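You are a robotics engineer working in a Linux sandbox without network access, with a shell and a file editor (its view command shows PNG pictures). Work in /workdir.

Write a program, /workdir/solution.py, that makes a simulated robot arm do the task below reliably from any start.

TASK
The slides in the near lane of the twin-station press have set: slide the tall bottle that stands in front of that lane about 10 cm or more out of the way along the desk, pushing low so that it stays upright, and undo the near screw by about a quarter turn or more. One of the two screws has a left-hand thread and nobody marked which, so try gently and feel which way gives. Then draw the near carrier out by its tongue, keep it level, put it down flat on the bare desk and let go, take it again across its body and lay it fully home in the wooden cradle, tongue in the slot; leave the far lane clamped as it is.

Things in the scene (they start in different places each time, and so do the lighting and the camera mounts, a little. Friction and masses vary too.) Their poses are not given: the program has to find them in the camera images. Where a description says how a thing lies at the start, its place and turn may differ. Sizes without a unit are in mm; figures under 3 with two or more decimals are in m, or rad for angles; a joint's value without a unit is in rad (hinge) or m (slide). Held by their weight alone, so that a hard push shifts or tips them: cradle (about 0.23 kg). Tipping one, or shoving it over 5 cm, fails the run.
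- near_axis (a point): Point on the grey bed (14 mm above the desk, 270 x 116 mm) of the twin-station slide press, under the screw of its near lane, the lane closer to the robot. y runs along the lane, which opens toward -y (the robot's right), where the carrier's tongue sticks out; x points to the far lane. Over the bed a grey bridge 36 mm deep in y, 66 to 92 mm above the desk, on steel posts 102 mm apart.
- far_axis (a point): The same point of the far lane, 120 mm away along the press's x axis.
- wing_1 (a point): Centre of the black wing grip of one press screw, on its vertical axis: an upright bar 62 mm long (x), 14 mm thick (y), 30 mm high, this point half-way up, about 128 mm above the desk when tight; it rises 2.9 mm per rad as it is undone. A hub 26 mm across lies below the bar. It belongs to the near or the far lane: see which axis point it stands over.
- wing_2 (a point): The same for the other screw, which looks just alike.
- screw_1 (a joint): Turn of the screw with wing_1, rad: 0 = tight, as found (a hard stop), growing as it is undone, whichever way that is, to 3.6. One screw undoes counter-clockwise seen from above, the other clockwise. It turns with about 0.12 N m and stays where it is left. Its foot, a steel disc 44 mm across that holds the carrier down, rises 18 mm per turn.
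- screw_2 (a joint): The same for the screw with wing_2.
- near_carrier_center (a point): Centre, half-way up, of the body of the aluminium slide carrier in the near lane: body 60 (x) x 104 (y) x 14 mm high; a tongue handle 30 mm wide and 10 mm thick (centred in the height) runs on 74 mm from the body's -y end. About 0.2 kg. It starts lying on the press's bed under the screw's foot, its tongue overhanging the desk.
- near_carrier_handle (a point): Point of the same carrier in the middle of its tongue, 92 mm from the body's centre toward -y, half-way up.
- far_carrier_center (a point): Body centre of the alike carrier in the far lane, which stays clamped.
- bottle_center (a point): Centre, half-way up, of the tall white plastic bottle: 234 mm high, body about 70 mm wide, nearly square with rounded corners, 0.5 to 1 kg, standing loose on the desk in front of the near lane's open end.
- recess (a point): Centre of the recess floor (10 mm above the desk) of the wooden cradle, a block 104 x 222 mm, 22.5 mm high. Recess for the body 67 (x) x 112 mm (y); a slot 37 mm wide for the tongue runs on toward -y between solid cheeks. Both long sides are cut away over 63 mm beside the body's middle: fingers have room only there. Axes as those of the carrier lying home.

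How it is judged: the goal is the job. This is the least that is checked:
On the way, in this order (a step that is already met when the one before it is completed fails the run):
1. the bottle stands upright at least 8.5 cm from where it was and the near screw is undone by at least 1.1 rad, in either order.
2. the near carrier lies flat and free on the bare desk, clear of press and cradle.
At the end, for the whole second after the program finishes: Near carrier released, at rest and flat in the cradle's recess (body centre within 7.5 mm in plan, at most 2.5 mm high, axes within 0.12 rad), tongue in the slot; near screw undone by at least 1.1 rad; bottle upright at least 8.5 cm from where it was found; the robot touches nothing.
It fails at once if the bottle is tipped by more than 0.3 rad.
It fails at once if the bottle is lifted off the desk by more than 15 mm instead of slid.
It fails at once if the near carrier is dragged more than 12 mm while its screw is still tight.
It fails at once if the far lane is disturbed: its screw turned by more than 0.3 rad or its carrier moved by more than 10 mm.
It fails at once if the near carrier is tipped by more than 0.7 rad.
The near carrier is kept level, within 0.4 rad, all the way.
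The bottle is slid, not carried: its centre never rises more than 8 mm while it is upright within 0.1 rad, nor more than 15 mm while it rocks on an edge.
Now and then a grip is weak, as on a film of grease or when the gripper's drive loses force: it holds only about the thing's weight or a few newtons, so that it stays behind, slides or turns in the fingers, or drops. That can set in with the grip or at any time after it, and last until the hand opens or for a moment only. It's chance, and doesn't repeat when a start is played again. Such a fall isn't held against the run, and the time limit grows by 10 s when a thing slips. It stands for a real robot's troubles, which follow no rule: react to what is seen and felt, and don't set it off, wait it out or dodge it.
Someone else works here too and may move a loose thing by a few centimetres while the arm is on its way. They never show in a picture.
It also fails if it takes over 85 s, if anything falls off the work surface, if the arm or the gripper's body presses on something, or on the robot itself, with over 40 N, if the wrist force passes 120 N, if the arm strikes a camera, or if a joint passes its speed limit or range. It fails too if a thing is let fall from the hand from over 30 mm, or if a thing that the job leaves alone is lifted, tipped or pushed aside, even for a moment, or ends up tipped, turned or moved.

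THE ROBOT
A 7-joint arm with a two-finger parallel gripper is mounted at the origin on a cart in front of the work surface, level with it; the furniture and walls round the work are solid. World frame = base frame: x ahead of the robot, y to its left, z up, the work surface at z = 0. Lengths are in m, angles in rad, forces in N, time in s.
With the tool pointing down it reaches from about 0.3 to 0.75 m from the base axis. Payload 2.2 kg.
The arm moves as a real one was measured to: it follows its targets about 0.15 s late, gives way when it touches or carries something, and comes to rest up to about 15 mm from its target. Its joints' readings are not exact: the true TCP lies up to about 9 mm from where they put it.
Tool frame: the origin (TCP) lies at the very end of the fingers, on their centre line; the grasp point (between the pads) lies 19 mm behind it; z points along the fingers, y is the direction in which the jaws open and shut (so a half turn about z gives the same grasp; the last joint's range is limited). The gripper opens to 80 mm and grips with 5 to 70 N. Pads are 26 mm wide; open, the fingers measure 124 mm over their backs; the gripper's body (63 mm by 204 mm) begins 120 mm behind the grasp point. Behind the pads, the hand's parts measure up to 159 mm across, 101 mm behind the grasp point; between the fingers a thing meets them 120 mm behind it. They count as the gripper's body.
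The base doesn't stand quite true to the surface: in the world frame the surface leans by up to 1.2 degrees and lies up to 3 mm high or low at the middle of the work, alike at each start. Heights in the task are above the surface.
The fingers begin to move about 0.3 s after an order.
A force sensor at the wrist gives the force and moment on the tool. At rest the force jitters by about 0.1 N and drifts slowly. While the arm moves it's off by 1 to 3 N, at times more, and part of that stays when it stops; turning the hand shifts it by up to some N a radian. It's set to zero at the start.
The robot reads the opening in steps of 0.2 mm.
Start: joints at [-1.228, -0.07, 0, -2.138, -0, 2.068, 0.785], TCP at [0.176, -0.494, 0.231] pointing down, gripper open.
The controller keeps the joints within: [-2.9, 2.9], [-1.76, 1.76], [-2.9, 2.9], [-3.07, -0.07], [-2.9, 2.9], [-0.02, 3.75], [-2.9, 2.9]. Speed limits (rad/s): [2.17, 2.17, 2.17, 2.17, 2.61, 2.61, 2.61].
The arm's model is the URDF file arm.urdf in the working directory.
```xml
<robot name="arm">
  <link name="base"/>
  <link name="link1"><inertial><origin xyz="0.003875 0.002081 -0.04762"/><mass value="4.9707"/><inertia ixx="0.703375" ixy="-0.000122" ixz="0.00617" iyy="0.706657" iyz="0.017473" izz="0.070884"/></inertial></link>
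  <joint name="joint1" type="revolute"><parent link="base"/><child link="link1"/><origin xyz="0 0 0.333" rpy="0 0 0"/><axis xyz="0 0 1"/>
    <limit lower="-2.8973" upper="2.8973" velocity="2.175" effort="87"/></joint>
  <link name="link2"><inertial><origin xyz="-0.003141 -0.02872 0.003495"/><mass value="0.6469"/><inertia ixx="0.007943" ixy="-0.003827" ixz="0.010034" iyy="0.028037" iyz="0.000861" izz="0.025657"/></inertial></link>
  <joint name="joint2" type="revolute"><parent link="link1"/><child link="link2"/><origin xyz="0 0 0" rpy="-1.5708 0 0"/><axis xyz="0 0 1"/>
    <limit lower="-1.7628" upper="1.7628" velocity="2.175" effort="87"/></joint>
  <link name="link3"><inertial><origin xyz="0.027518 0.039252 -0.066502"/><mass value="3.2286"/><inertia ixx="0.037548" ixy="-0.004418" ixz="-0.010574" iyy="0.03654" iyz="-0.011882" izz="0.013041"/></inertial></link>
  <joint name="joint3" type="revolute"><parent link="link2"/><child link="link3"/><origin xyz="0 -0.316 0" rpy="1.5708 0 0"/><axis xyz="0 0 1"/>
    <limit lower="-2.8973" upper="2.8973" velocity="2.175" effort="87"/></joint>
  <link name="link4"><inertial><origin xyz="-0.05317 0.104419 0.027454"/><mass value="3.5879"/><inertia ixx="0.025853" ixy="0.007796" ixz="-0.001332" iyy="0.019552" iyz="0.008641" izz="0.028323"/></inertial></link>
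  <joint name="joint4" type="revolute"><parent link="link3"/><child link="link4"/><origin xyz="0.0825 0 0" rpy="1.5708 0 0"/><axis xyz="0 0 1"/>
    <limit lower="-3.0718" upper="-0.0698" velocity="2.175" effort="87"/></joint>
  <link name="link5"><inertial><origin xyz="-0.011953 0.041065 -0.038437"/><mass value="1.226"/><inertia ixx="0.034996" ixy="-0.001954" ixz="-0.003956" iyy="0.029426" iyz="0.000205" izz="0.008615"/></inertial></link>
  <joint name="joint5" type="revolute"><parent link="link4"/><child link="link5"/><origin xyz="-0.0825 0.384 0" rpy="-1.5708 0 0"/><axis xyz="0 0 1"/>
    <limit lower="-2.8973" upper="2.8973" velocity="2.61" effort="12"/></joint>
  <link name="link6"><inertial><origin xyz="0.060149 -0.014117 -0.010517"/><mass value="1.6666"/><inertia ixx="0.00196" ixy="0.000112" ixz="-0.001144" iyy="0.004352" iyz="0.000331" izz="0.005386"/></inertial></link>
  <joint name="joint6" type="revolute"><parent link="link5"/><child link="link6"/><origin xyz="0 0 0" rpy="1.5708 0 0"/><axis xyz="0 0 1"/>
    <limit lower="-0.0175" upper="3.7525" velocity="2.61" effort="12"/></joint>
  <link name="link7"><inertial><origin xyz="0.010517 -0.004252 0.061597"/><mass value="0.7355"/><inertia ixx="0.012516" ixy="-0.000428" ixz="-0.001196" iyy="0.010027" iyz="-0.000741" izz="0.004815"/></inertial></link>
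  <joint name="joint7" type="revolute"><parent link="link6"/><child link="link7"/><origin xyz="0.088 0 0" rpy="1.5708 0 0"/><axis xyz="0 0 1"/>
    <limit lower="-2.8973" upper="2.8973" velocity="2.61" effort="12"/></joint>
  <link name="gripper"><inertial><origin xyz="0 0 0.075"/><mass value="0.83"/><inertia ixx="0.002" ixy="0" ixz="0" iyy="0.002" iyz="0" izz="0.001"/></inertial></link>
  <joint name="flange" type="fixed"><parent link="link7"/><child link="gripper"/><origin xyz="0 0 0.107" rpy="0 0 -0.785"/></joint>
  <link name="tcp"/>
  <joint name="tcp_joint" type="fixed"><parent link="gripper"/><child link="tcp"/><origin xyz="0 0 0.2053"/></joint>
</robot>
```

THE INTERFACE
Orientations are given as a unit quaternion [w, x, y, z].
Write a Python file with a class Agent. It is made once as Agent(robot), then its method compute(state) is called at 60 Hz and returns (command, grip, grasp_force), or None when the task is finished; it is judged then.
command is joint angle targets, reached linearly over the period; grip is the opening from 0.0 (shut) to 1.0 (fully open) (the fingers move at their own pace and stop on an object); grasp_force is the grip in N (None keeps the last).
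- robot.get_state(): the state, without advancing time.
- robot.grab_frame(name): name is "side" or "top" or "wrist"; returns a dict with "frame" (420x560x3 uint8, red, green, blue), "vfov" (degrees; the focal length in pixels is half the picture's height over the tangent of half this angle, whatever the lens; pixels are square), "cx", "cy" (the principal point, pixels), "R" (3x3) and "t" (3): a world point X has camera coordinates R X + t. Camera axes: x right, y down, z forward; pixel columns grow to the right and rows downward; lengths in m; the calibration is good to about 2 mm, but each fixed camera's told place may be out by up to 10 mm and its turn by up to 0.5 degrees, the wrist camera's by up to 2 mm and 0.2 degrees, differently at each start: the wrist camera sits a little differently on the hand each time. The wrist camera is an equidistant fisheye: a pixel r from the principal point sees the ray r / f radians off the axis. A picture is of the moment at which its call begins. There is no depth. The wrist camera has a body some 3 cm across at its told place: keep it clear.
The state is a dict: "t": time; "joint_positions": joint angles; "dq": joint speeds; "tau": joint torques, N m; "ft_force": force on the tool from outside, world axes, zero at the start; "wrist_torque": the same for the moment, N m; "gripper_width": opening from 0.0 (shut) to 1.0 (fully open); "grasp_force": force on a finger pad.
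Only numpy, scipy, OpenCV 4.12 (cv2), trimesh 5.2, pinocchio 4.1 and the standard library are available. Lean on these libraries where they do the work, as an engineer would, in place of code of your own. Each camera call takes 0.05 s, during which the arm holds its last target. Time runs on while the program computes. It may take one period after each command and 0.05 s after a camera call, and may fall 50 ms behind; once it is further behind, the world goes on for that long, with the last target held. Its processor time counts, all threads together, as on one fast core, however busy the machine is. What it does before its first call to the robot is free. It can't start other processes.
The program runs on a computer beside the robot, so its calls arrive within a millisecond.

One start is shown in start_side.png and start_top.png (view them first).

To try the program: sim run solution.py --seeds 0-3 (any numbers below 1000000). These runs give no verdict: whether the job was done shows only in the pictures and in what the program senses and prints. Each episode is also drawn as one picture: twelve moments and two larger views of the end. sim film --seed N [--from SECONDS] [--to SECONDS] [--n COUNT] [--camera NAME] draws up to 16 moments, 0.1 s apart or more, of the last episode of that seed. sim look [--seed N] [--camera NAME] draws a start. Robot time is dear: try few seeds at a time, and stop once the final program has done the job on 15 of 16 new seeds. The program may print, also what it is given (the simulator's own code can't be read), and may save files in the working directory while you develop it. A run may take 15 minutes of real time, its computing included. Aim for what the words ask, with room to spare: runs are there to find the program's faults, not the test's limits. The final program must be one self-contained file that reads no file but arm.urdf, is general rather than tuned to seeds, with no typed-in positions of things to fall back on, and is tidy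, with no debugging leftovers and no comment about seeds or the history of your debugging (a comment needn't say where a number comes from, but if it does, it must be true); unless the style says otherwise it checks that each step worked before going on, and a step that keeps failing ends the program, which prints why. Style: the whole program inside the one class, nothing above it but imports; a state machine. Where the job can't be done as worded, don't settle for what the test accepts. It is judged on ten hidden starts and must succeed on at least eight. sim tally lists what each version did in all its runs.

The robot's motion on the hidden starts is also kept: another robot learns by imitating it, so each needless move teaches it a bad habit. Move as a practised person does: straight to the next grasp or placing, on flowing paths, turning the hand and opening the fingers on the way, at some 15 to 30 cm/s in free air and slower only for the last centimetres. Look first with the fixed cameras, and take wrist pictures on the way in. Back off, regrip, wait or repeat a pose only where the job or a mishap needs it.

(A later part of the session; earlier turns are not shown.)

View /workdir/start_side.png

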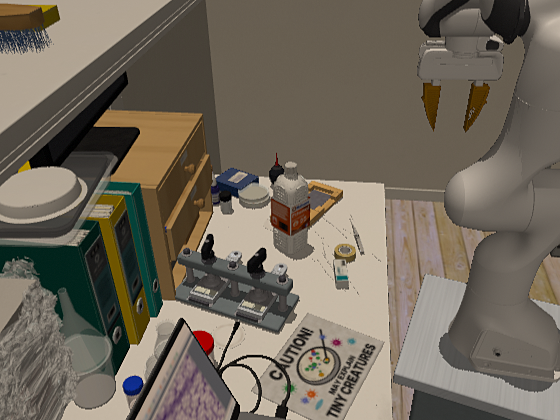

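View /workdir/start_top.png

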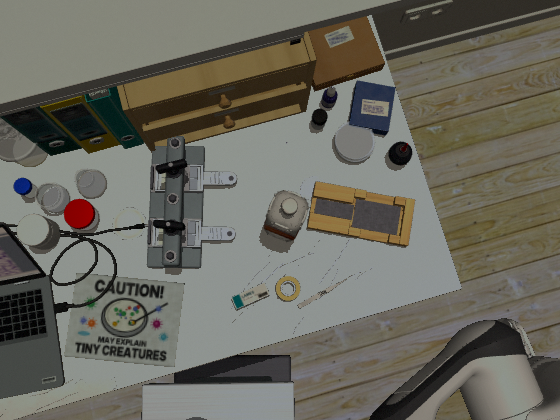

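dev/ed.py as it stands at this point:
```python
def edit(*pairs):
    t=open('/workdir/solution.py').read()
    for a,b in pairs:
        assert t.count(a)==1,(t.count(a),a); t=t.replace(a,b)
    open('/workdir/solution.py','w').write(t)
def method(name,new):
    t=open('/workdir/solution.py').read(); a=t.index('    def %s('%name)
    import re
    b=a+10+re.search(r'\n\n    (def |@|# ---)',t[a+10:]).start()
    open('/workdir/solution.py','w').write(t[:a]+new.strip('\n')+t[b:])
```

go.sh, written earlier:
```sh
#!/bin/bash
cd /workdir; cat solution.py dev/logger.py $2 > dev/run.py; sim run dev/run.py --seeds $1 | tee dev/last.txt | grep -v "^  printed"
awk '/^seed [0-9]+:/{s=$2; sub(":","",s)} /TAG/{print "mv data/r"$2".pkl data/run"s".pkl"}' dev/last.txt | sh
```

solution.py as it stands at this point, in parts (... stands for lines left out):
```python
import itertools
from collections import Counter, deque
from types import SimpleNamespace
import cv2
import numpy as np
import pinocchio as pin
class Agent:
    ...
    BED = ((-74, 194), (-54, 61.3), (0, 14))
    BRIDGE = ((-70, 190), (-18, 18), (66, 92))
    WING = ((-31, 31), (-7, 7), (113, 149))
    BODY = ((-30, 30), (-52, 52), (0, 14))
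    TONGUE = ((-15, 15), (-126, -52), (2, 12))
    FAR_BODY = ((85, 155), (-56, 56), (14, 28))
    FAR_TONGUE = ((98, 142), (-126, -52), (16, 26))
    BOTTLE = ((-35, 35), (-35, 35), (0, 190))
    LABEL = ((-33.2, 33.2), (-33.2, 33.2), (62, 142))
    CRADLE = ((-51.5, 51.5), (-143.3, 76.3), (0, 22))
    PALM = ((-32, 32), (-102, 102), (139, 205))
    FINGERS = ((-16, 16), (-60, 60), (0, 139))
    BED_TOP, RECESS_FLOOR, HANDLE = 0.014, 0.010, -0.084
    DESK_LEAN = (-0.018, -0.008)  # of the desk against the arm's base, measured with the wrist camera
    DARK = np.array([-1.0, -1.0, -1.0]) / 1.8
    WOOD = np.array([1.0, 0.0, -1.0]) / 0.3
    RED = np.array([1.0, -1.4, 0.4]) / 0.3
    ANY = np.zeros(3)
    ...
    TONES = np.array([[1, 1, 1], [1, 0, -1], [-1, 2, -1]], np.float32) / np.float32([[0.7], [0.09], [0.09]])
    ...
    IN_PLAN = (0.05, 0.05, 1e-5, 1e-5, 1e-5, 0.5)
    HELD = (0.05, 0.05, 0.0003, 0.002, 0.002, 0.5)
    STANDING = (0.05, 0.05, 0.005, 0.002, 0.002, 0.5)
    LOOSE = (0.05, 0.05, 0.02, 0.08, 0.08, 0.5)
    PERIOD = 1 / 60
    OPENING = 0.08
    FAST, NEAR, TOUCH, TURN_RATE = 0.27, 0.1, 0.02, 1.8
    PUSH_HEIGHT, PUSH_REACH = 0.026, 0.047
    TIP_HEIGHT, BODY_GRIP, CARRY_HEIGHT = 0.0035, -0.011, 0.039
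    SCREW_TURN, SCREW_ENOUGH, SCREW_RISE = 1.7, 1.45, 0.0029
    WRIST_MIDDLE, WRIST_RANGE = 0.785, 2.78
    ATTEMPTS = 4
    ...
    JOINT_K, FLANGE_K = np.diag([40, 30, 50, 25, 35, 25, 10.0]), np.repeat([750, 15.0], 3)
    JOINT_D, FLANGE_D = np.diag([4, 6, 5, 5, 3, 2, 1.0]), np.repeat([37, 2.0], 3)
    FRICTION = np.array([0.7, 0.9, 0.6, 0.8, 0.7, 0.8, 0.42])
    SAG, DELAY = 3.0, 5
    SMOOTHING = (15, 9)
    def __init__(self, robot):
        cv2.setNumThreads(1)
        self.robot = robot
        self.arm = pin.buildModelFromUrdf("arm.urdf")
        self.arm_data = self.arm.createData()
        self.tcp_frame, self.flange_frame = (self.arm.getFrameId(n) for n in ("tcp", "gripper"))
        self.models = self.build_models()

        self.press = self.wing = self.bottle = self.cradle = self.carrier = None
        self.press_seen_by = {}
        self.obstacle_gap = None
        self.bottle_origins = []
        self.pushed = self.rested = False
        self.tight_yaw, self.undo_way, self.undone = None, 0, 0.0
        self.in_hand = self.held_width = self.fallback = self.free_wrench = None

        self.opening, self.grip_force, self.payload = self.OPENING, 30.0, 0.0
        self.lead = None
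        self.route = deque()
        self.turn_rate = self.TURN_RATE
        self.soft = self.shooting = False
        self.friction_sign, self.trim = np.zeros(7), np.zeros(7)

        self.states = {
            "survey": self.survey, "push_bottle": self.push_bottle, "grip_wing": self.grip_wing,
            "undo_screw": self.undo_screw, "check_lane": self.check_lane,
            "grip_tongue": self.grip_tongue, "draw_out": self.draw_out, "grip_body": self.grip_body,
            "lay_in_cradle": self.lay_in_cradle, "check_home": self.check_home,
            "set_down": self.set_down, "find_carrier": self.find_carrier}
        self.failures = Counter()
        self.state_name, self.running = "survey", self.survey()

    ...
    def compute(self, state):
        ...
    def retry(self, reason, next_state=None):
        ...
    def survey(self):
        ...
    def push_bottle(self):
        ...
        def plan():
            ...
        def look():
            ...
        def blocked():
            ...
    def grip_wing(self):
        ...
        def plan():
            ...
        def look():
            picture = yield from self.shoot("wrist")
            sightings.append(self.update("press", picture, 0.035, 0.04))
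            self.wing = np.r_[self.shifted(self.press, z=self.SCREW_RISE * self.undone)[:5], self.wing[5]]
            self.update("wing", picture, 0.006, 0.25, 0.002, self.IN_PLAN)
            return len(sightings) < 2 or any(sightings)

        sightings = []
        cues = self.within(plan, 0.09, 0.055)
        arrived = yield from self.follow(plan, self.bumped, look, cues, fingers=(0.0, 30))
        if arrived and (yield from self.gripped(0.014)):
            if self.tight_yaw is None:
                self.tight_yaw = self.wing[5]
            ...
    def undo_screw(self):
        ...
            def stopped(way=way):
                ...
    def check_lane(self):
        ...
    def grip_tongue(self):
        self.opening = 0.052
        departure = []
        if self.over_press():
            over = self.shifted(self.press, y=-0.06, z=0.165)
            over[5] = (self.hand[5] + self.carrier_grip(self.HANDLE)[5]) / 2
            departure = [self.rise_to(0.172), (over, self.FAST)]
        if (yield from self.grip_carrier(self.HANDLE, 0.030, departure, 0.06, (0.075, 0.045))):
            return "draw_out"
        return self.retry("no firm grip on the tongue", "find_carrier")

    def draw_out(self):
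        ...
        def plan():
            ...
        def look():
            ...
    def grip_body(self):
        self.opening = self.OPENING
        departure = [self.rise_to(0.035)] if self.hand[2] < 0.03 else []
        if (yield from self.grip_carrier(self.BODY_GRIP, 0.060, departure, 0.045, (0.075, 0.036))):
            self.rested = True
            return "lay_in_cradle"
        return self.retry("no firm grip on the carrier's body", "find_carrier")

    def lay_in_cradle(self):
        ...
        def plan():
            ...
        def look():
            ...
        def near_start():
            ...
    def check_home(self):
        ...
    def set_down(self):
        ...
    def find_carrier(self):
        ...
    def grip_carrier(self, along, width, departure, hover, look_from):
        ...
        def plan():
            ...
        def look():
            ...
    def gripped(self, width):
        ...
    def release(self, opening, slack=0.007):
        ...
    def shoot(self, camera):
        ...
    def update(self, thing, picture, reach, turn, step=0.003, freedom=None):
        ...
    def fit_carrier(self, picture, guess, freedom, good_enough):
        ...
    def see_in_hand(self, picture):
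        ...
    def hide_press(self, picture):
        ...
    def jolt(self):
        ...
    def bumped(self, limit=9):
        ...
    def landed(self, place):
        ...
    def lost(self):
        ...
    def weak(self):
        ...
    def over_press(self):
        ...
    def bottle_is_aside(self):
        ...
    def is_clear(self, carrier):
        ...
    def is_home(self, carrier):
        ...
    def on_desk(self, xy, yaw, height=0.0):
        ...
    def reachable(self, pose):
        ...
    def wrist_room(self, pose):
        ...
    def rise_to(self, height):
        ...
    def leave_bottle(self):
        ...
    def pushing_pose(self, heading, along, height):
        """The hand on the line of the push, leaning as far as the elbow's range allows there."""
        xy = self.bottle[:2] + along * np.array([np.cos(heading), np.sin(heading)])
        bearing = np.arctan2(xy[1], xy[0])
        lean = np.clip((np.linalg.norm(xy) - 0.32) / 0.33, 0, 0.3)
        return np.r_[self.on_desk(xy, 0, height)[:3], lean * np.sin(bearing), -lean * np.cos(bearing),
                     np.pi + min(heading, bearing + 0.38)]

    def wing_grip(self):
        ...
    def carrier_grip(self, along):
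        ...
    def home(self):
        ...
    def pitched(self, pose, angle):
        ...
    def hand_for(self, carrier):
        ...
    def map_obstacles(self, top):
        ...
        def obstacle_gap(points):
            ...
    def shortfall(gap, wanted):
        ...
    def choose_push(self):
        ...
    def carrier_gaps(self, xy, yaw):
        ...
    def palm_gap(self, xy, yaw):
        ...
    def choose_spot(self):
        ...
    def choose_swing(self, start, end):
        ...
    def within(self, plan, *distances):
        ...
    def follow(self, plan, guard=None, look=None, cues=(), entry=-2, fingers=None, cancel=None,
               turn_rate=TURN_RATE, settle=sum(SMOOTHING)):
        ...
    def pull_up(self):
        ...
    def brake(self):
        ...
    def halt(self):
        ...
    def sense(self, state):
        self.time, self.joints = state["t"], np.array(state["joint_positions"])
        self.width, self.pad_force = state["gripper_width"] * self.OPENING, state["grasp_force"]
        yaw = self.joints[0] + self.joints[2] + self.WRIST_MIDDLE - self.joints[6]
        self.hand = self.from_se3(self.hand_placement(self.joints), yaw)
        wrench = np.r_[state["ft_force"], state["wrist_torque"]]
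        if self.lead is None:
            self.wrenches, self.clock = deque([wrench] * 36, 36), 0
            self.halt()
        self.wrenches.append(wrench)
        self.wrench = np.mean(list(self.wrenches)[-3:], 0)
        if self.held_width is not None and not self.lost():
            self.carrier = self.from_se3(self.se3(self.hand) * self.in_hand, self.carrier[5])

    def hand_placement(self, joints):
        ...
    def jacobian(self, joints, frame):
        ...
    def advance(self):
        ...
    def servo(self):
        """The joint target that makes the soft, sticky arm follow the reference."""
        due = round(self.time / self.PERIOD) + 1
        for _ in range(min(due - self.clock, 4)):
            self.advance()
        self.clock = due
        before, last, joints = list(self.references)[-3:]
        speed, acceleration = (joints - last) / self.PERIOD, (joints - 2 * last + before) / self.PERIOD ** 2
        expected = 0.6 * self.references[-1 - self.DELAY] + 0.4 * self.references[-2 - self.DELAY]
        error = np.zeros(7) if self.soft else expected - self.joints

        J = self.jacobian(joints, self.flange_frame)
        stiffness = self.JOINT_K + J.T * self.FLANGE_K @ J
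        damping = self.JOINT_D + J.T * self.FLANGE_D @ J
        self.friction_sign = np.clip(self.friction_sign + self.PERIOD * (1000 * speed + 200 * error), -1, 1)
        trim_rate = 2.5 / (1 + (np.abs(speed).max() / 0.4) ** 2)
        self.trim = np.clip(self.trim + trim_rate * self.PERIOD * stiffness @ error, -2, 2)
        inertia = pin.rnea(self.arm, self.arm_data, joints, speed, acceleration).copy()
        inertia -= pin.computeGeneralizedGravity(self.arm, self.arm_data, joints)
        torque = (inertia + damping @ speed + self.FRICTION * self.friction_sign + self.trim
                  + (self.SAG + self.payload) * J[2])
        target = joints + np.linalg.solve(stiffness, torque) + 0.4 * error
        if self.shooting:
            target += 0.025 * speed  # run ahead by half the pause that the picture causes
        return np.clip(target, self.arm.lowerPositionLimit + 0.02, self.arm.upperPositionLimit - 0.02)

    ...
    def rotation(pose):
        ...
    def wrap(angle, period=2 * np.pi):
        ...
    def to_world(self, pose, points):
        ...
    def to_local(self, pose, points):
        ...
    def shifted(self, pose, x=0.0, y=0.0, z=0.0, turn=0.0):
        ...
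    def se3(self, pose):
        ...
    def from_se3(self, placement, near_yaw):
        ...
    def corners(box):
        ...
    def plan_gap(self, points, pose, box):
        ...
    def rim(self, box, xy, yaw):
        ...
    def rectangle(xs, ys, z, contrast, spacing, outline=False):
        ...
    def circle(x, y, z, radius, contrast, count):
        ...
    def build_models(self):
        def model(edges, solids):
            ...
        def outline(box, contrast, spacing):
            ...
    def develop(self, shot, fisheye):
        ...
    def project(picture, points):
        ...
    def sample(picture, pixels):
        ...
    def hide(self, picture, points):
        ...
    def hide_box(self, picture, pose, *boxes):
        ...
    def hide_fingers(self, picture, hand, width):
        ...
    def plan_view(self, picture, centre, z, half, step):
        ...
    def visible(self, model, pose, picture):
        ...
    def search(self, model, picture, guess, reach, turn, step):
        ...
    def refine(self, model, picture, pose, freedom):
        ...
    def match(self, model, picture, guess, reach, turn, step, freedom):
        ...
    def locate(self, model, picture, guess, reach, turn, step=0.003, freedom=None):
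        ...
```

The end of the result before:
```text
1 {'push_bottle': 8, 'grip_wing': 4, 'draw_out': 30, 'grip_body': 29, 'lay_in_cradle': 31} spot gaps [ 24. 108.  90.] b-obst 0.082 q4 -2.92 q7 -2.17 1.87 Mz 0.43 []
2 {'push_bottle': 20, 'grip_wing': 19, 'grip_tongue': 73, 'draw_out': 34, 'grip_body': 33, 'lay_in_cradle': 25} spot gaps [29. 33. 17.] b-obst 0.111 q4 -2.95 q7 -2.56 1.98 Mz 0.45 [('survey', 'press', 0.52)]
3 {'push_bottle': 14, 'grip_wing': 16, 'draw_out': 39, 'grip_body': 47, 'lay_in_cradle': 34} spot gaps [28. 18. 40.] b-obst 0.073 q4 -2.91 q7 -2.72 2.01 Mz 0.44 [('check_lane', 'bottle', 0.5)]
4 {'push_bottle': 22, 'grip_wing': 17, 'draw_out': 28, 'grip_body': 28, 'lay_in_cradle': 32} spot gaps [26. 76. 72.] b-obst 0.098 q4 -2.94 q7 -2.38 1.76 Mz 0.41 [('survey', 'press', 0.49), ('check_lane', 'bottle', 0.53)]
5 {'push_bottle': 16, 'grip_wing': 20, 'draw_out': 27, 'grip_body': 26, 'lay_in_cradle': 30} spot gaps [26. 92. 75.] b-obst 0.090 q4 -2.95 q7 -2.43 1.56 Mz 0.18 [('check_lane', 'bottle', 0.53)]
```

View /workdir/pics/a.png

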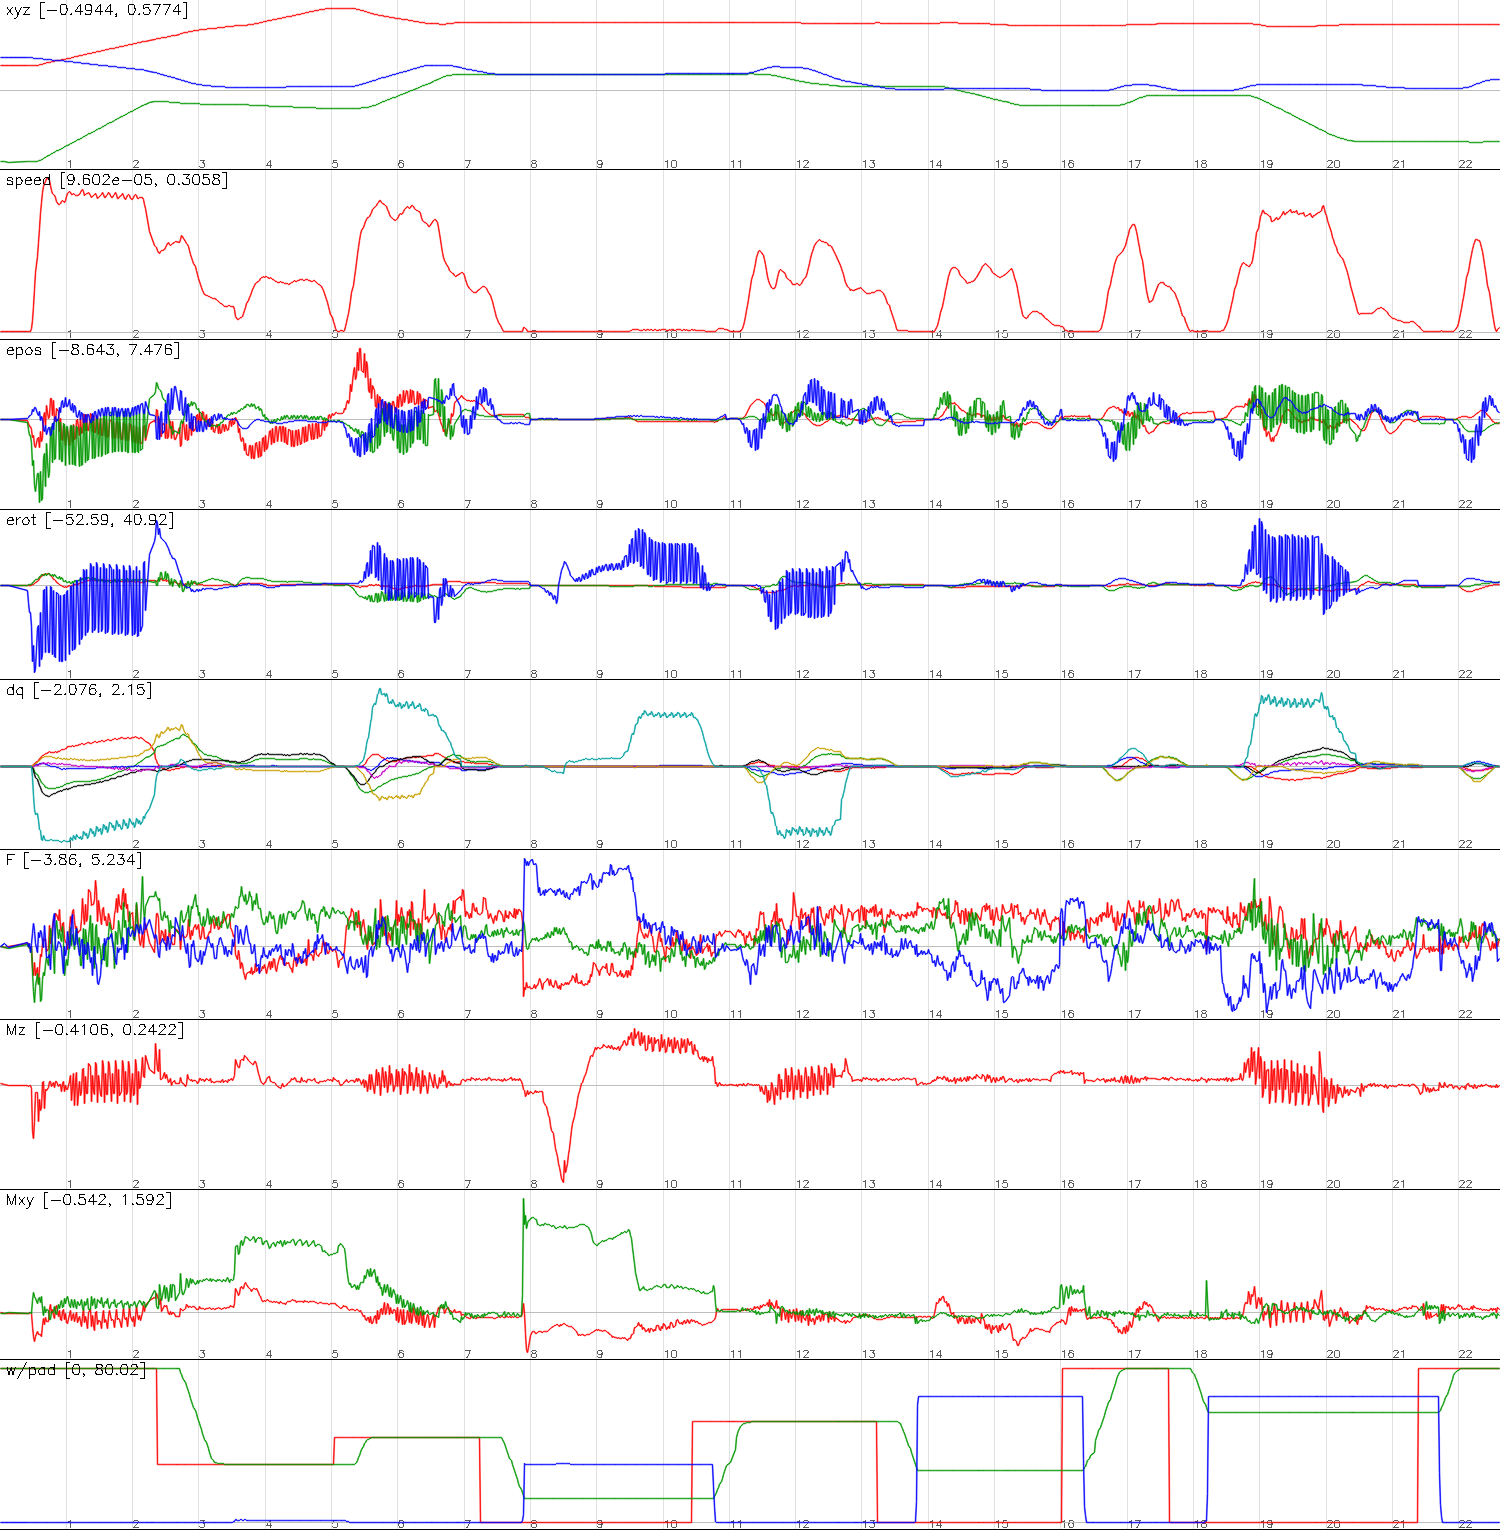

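```bash
cd /workdir/dev; python - <<'E'
from ed import *
edit(("""        due = round(self.time / self.PERIOD) + 1
        for _ in range(min(due - self.clock, 4)):
            self.advance()
        self.clock = due
""","""        for _ in range(np.clip(round((self.time - self.served_at) / self.PERIOD), 1, 4)):
            self.advance()
        self.served_at = self.time
"""),("self.wrenches, self.clock = deque([wrench] * 36, 36), 0","self.wrenches, self.served_at = deque([wrench] * 36, 36), self.time"),
("/ 0.33, 0, 0.3)","/ 0.33, 0, 0.38)"),
("over[5] = (self.hand[5] + self.carrier_grip(self.HANDLE)[5]) / 2","over[5] = 0.6 * self.hand[5] + 0.4 * self.carrier_grip(self.HANDLE)[5]"))
E
cat > faults.py <<'E'

Logged = Agent
class Agent(Logged):
    # (state, delay after entering, kind, duration); each fires once, in order
    PLAN = {'88604920': [('undo_screw',1.0,'weak',9),('draw_out',0.1,'weak',9),('lay_in_cradle',1.35,'open',0.15)],
            '25581428': [('draw_out',0.65,'open',0.15),('lay_in_cradle',0.15,'weak',9),('lay_in_cradle',1.65,'open',0.15)],
            '33486016': [('draw_out',0.2,'open',0.15),('lay_in_cradle',0.75,'open',0.15),('lay_in_cradle',0.8,'weak',9)]}
    todo=None; since=0; gen=None; on=None
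    def hook(s,out):
        if s.tag is None: return out
        if s.todo is None: s.todo=list(s.PLAN[s.tag]); s.used=None
        if s.running is not s.gen: s.gen,s.since=s.running,s.time
        if not s.on and s.todo and s.used is not s.gen and s.state_name==s.todo[0][0] and s.time>s.since+s.todo[0][1]:
            f=s.todo.pop(0); s.on=(f[2],s.time+f[3]); s.used=s.gen; print('   INJECT',f,round(s.time,1))
        if s.on and (s.time>s.on[1] or out[1]>0): s.on=None
        if s.on: return (out[0],out[1],5) if s.on[0]=='weak' else (out[0],1.0,out[2])
        return out
E
./go.sh 0,1,3 dev/faults.py
```

```text
seed 0: ran (29.41 s, 0.84 s of it while the program computed)
  peaks (forces smoothed over 0.04 s; joint_speed as a share of its limit): {'wrist_N': 7.88, 'joint_speed': 0.86}
       INJECT ('undo_screw', 1.0, 'weak', 9) 9.0
       INJECT ('draw_out', 0.1, 'weak', 9) 13.2
       INJECT ('lay_in_cradle', 1.35, 'open', 0.15) 18.9
    19.5 s: lay_in_cradle: the grip went weak; trying again
    21.2 s: find_carrier: the carrier is not to be seen; trying again
    22.0 s: find_carrier: the carrier is not to be seen; trying again
    28.0 s: the carrier lies home in the cradle
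    TAG 88604920 survey@0.0 push_bottle@0.1 grip_wing@5.1 undo_screw@8.0 check_lane@10.5 grip_tongue@10.6 draw_out@13.1 grip_body@15.6 lay_in_cradle@17.5 set_down@19.5 find_carrier@19.8 grip_body@22.7 lay_in_cradle@24.7 check_home@26.8 done@28.0
    undone 1.70 way 1 bottle [0.132, 0.132] [ 0.62  -0.134] lane [ 0.164 -0.255] home [ 1.5 -0.7  9.5  1.1  0.1  1.5]
    minq {'carrier': 0.27, 'wing': 0.91, 'bottle': 0.6, 'cradle': 0.78, 'press': 0.5}
seed 1: ran (32.82 s, 0.57 s of it while the program computed)
  peaks (forces smoothed over 0.04 s; joint_speed as a share of its limit): {'wrist_N': 12.3, 'joint_speed': 0.73}
       INJECT ('draw_out', 0.65, 'open', 0.15) 14.9
    15.6 s: draw_out: the carrier did not come along to the desk; trying again
    22.3 s: lay_in_cradle: the carrier did not come down in the recess; trying again
    22.3 s: lay_in_cradle: the carrier did not come down in the recess; trying again
       INJECT ('lay_in_cradle', 0.15, 'weak', 9) 25.8
    25.9 s: lay_in_cradle: the grip went weak; trying again
       INJECT ('lay_in_cradle', 1.65, 'open', 0.15) 30.9
    31.5 s: giving up, lay_in_cradle keeps failing: the grip went weak
    TAG 25581428 survey@0.0 push_bottle@0.1 grip_wing@5.3 undo_screw@8.3 check_lane@11.3 grip_tongue@11.4 draw_out@14.2 find_carrier@15.6 grip_tongue@17.1 draw_out@18.9 grip_body@20.4 set_down@22.3 find_carrier@22.8 grip_body@24.2 lay_in_cradle@25.6 set_down@25.9 find_carrier@26.3 grip_body@27.7 lay_in_cradle@29.2 failed@31.5
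    undone 1.67 way -1 bottle [0.148, 0.131] [ 0.64  -0.135] lane [ 0.143 -0.284] home [-0.4  0.4 38.9  2.3 -0.2  7.2]
    minq {'carrier': 0.75, 'cradle': 0.94, 'press': 0.63, 'bottle': 0.74, 'wing': 0.82}
seed 3: ran (32.66 s, 0.99 s of it while the program computed)
  peaks (forces smoothed over 0.04 s; joint_speed as a share of its limit): {'wrist_N': 15.38, 'joint_speed': 0.86}; upsets: ['cradle was moved 25 mm at 1.4 s']
       INJECT ('draw_out', 0.2, 'open', 0.15) 14.2
    14.8 s: draw_out: the carrier did not come along to the desk; trying again
       INJECT ('lay_in_cradle', 0.75, 'open', 0.15) 22.5
    23.2 s: lay_in_cradle: the grip went weak; trying again
    25.9 s: grip_body: no firm grip on the carrier's body; trying again
    27.8 s: grip_body: no firm grip on the carrier's body; trying again
    29.6 s: grip_body: no firm grip on the carrier's body; trying again
    31.4 s: giving up, grip_body keeps failing: no firm grip on the carrier's body
    TAG 33486016 survey@0.0 push_bottle@0.1 grip_wing@5.1 undo_screw@8.0 check_lane@11.1 grip_tongue@11.2 draw_out@14.0 find_carrier@14.8 grip_tongue@16.1 draw_out@17.8 grip_body@19.9 lay_in_cradle@21.8 set_down@23.2 find_carrier@23.5 grip_body@24.9 find_carrier@25.9 grip_body@26.8 find_carrier@27.8 grip_body@28.6 find_carrier@29.6 grip_body@30.4 failed@31.4
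    undone 1.67 way -1 bottle [0.122, 0.124] [ 0.625 -0.157] lane [ 0.157 -0.252] home [  55.3 -184.1    5.8   47.5  -96.4 2021.7]
    minq {'carrier': 0.33, 'bottle': 0.47, 'cradle': 0.96, 'press': 0.78, 'wing': 0.85}
seed 0 drawn, picture: /workdir/pics/film_27_0.png
seed 1 drawn, picture: /workdir/pics/film_27_1.png
seed 3 drawn, picture: /workdir/pics/film_27_3.png
3 run
```

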